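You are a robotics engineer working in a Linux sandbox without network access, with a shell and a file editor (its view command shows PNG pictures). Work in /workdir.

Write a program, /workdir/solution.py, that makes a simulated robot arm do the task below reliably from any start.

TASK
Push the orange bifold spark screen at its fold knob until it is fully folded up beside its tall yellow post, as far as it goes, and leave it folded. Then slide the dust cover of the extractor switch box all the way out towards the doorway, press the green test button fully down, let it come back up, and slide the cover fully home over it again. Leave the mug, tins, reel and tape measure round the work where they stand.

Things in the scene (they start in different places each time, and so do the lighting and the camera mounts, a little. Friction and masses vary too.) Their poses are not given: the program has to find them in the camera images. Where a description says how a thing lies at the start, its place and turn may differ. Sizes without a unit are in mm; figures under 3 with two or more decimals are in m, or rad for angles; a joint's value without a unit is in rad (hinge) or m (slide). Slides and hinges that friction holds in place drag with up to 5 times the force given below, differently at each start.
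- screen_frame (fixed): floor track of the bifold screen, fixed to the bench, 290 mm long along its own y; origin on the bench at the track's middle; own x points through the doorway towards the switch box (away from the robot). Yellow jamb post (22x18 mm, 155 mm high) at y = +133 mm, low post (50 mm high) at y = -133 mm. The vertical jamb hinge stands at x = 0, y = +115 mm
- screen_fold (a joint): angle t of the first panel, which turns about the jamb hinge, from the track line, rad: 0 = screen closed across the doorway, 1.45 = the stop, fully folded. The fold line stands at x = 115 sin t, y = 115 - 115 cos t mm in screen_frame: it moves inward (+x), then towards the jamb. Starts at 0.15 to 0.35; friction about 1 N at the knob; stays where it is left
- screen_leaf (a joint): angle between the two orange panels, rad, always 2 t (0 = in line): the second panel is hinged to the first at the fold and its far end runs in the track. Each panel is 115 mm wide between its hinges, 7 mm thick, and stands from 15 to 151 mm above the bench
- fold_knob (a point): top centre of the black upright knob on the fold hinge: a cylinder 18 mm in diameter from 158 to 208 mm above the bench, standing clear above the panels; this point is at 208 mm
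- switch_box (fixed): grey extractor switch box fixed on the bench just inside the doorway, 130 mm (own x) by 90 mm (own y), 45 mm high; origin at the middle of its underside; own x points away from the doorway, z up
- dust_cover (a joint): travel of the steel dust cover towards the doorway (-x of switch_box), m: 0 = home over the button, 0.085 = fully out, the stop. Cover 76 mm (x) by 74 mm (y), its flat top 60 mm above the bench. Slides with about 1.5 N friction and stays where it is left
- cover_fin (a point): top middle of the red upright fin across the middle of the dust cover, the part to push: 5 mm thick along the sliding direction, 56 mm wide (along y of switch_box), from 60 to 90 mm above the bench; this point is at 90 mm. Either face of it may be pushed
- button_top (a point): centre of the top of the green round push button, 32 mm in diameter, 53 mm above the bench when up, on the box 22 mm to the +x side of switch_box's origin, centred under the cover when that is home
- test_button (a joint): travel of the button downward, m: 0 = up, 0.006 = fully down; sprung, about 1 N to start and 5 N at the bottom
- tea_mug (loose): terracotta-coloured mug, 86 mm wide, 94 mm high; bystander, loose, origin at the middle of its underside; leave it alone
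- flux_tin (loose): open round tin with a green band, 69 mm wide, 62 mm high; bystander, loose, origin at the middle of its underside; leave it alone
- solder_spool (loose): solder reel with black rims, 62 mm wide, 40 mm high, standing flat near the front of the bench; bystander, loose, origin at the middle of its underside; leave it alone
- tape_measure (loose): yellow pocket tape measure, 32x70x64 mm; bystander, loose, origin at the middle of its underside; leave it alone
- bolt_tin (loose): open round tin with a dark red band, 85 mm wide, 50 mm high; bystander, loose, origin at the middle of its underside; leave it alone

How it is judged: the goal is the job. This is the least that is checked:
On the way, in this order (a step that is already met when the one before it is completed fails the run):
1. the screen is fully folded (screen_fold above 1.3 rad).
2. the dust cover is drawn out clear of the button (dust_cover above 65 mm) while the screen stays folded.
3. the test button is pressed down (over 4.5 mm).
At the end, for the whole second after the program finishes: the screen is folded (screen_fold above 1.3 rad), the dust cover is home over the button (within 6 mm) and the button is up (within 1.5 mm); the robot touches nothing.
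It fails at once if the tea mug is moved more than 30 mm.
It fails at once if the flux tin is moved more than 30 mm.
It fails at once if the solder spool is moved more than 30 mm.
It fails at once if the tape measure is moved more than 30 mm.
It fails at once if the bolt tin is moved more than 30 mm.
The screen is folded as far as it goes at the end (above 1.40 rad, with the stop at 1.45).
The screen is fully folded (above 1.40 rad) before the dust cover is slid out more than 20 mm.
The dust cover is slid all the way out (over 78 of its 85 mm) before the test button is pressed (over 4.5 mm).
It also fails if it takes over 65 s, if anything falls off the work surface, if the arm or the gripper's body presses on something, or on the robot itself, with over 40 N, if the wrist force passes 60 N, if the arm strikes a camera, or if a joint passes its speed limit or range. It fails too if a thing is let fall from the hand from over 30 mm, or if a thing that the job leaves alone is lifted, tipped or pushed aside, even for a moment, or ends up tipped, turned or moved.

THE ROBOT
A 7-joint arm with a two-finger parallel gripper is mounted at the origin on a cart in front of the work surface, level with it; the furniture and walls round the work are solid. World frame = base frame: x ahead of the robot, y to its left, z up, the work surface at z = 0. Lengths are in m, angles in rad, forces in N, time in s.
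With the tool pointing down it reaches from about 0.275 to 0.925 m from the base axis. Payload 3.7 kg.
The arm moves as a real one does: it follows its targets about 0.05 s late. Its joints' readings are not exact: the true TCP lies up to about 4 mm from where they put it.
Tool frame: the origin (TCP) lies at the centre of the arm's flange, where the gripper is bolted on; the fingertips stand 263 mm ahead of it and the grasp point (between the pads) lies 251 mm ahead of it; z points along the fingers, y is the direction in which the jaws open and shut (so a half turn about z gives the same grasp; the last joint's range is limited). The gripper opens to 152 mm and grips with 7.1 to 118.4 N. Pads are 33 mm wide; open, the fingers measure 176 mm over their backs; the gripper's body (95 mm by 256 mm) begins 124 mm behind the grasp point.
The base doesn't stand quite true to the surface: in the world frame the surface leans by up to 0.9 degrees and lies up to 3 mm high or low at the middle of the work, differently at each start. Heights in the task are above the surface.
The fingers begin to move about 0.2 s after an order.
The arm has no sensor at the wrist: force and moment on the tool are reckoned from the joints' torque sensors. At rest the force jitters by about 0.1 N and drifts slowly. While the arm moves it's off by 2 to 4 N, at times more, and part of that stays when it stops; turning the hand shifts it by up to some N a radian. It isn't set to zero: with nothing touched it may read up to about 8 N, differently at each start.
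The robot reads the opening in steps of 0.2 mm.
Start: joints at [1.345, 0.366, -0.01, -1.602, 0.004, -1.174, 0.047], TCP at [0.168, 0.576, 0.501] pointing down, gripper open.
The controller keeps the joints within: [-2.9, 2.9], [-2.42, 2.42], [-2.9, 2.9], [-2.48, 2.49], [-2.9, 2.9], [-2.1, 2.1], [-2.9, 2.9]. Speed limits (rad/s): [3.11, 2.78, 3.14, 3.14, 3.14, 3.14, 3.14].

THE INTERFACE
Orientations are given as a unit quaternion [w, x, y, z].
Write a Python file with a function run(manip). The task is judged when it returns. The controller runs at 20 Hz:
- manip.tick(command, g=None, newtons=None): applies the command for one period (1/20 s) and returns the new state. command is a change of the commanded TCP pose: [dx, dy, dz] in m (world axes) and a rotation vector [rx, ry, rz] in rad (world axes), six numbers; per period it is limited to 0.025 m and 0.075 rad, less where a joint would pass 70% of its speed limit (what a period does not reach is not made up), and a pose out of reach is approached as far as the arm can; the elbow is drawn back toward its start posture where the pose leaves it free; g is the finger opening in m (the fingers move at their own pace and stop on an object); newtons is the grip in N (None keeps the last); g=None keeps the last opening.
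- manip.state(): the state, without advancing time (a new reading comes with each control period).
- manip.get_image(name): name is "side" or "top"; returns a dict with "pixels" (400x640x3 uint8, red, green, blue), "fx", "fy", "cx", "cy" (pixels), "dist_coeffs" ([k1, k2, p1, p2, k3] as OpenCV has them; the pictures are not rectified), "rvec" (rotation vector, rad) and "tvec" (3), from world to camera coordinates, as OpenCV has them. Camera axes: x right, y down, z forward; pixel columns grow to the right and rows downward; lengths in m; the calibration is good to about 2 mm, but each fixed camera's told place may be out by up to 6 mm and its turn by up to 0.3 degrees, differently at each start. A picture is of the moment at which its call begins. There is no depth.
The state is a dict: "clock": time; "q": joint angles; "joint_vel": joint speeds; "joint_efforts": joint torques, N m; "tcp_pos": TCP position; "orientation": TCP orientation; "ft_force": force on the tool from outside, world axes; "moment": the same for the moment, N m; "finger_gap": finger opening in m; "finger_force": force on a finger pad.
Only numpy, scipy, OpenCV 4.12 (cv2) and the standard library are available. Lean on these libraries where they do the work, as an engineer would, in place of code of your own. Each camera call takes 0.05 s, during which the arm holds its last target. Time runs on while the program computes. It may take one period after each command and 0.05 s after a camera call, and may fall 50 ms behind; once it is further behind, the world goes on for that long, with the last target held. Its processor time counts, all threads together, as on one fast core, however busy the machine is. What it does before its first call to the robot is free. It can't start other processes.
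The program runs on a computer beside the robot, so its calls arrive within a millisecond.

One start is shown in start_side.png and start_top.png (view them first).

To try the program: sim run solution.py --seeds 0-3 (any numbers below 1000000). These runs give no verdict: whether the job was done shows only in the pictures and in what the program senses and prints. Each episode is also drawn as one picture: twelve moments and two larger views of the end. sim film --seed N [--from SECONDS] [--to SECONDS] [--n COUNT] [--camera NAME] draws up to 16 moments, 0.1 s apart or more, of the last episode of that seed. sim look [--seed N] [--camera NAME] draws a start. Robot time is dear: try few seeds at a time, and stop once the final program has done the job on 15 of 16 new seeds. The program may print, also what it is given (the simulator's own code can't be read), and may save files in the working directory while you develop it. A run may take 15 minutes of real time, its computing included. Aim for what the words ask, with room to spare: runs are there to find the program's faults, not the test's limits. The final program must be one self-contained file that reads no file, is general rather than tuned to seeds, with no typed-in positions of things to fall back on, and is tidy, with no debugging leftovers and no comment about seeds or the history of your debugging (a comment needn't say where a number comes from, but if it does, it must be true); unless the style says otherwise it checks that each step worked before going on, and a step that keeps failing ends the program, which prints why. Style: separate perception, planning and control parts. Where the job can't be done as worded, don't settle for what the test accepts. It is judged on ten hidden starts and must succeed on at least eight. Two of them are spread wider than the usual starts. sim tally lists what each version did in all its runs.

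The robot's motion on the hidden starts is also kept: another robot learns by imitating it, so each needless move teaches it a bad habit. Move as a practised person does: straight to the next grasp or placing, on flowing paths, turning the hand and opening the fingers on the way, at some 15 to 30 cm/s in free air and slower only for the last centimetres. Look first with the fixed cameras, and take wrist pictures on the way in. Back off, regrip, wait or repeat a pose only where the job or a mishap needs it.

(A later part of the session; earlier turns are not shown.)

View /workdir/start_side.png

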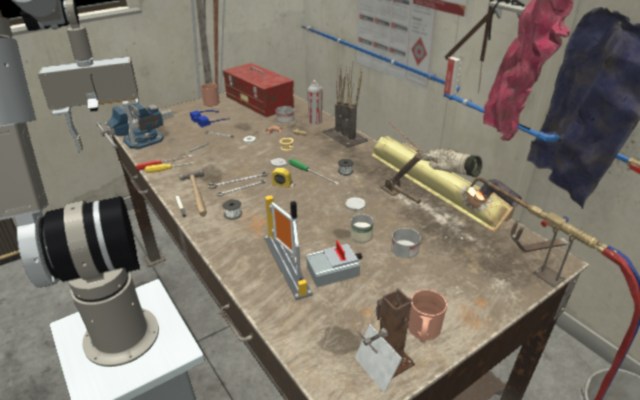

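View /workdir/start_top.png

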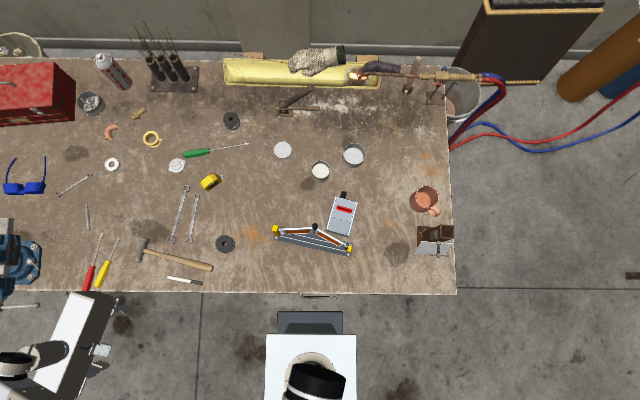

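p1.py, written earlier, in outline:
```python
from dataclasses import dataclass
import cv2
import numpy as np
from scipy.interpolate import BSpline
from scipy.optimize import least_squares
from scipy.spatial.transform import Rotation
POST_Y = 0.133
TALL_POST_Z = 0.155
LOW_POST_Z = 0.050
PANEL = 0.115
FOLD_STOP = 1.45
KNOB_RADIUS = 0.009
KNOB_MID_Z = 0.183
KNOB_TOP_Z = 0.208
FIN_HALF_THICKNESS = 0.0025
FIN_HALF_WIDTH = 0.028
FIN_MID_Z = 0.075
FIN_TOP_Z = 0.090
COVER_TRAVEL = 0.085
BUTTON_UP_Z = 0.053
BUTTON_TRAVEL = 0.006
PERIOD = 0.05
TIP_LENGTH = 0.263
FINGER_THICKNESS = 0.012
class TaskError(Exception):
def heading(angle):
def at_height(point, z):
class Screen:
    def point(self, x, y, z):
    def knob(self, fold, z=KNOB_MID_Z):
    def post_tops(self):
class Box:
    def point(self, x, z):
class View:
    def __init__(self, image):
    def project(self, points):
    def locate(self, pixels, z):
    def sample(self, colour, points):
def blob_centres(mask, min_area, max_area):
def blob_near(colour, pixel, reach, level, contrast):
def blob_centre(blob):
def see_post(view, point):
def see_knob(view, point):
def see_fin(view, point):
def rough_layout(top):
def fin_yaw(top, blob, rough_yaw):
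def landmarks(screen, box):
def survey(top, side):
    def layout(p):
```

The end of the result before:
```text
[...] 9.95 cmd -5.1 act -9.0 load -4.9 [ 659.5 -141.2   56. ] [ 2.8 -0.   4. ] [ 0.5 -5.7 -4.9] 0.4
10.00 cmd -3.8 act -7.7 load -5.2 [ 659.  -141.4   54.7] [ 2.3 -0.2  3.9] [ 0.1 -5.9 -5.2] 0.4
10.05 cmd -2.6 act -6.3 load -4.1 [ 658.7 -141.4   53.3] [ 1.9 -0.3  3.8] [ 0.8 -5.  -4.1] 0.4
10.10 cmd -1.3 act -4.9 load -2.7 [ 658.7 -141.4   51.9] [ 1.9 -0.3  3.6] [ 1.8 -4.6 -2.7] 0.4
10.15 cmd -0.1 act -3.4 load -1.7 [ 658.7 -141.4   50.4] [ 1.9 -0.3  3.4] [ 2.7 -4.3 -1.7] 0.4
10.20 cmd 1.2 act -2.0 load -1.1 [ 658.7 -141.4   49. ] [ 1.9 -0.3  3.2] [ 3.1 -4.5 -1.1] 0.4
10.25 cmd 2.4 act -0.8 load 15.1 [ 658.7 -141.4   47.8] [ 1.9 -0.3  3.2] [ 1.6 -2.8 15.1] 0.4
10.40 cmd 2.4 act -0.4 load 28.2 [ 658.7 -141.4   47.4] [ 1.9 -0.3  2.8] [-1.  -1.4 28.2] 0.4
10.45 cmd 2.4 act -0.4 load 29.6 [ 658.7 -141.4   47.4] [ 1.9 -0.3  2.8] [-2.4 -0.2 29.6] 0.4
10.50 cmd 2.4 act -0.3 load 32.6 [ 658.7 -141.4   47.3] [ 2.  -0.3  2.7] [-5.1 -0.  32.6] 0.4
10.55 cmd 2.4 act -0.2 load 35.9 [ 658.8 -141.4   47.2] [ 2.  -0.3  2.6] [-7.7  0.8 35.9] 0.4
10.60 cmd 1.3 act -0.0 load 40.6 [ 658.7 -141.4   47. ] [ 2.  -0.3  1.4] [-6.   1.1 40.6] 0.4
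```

View /workdir/pics/film_17_0.png

```bash
cd /workdir; cat > sn.py <<'E'
import pickle,sys,numpy as np,cv2
import p1 as S
rows=[]
for sd in sys.argv[1:]:
  L,marks,snaps=pickle.load(open(f'data/log{sd}.pkl','rb'))
  for c in (1,0):
    r=[]
    for sn,m in zip(snaps,marks+marks[-1:]):
        u=S.View(sn[c]).project(m[1]).astype(int)-50
        r.append(cv2.resize(sn[c]['pixels'][u[1]:u[1]+100,u[0]:u[0]+100,::-1],None,fx=5,fy=5,interpolation=cv2.INTER_CUBIC))
    rows.append(np.hstack(r))
cv2.imwrite('z.png',np.vstack(rows))
E
python3 sn.py 0
```

View /workdir/z.png

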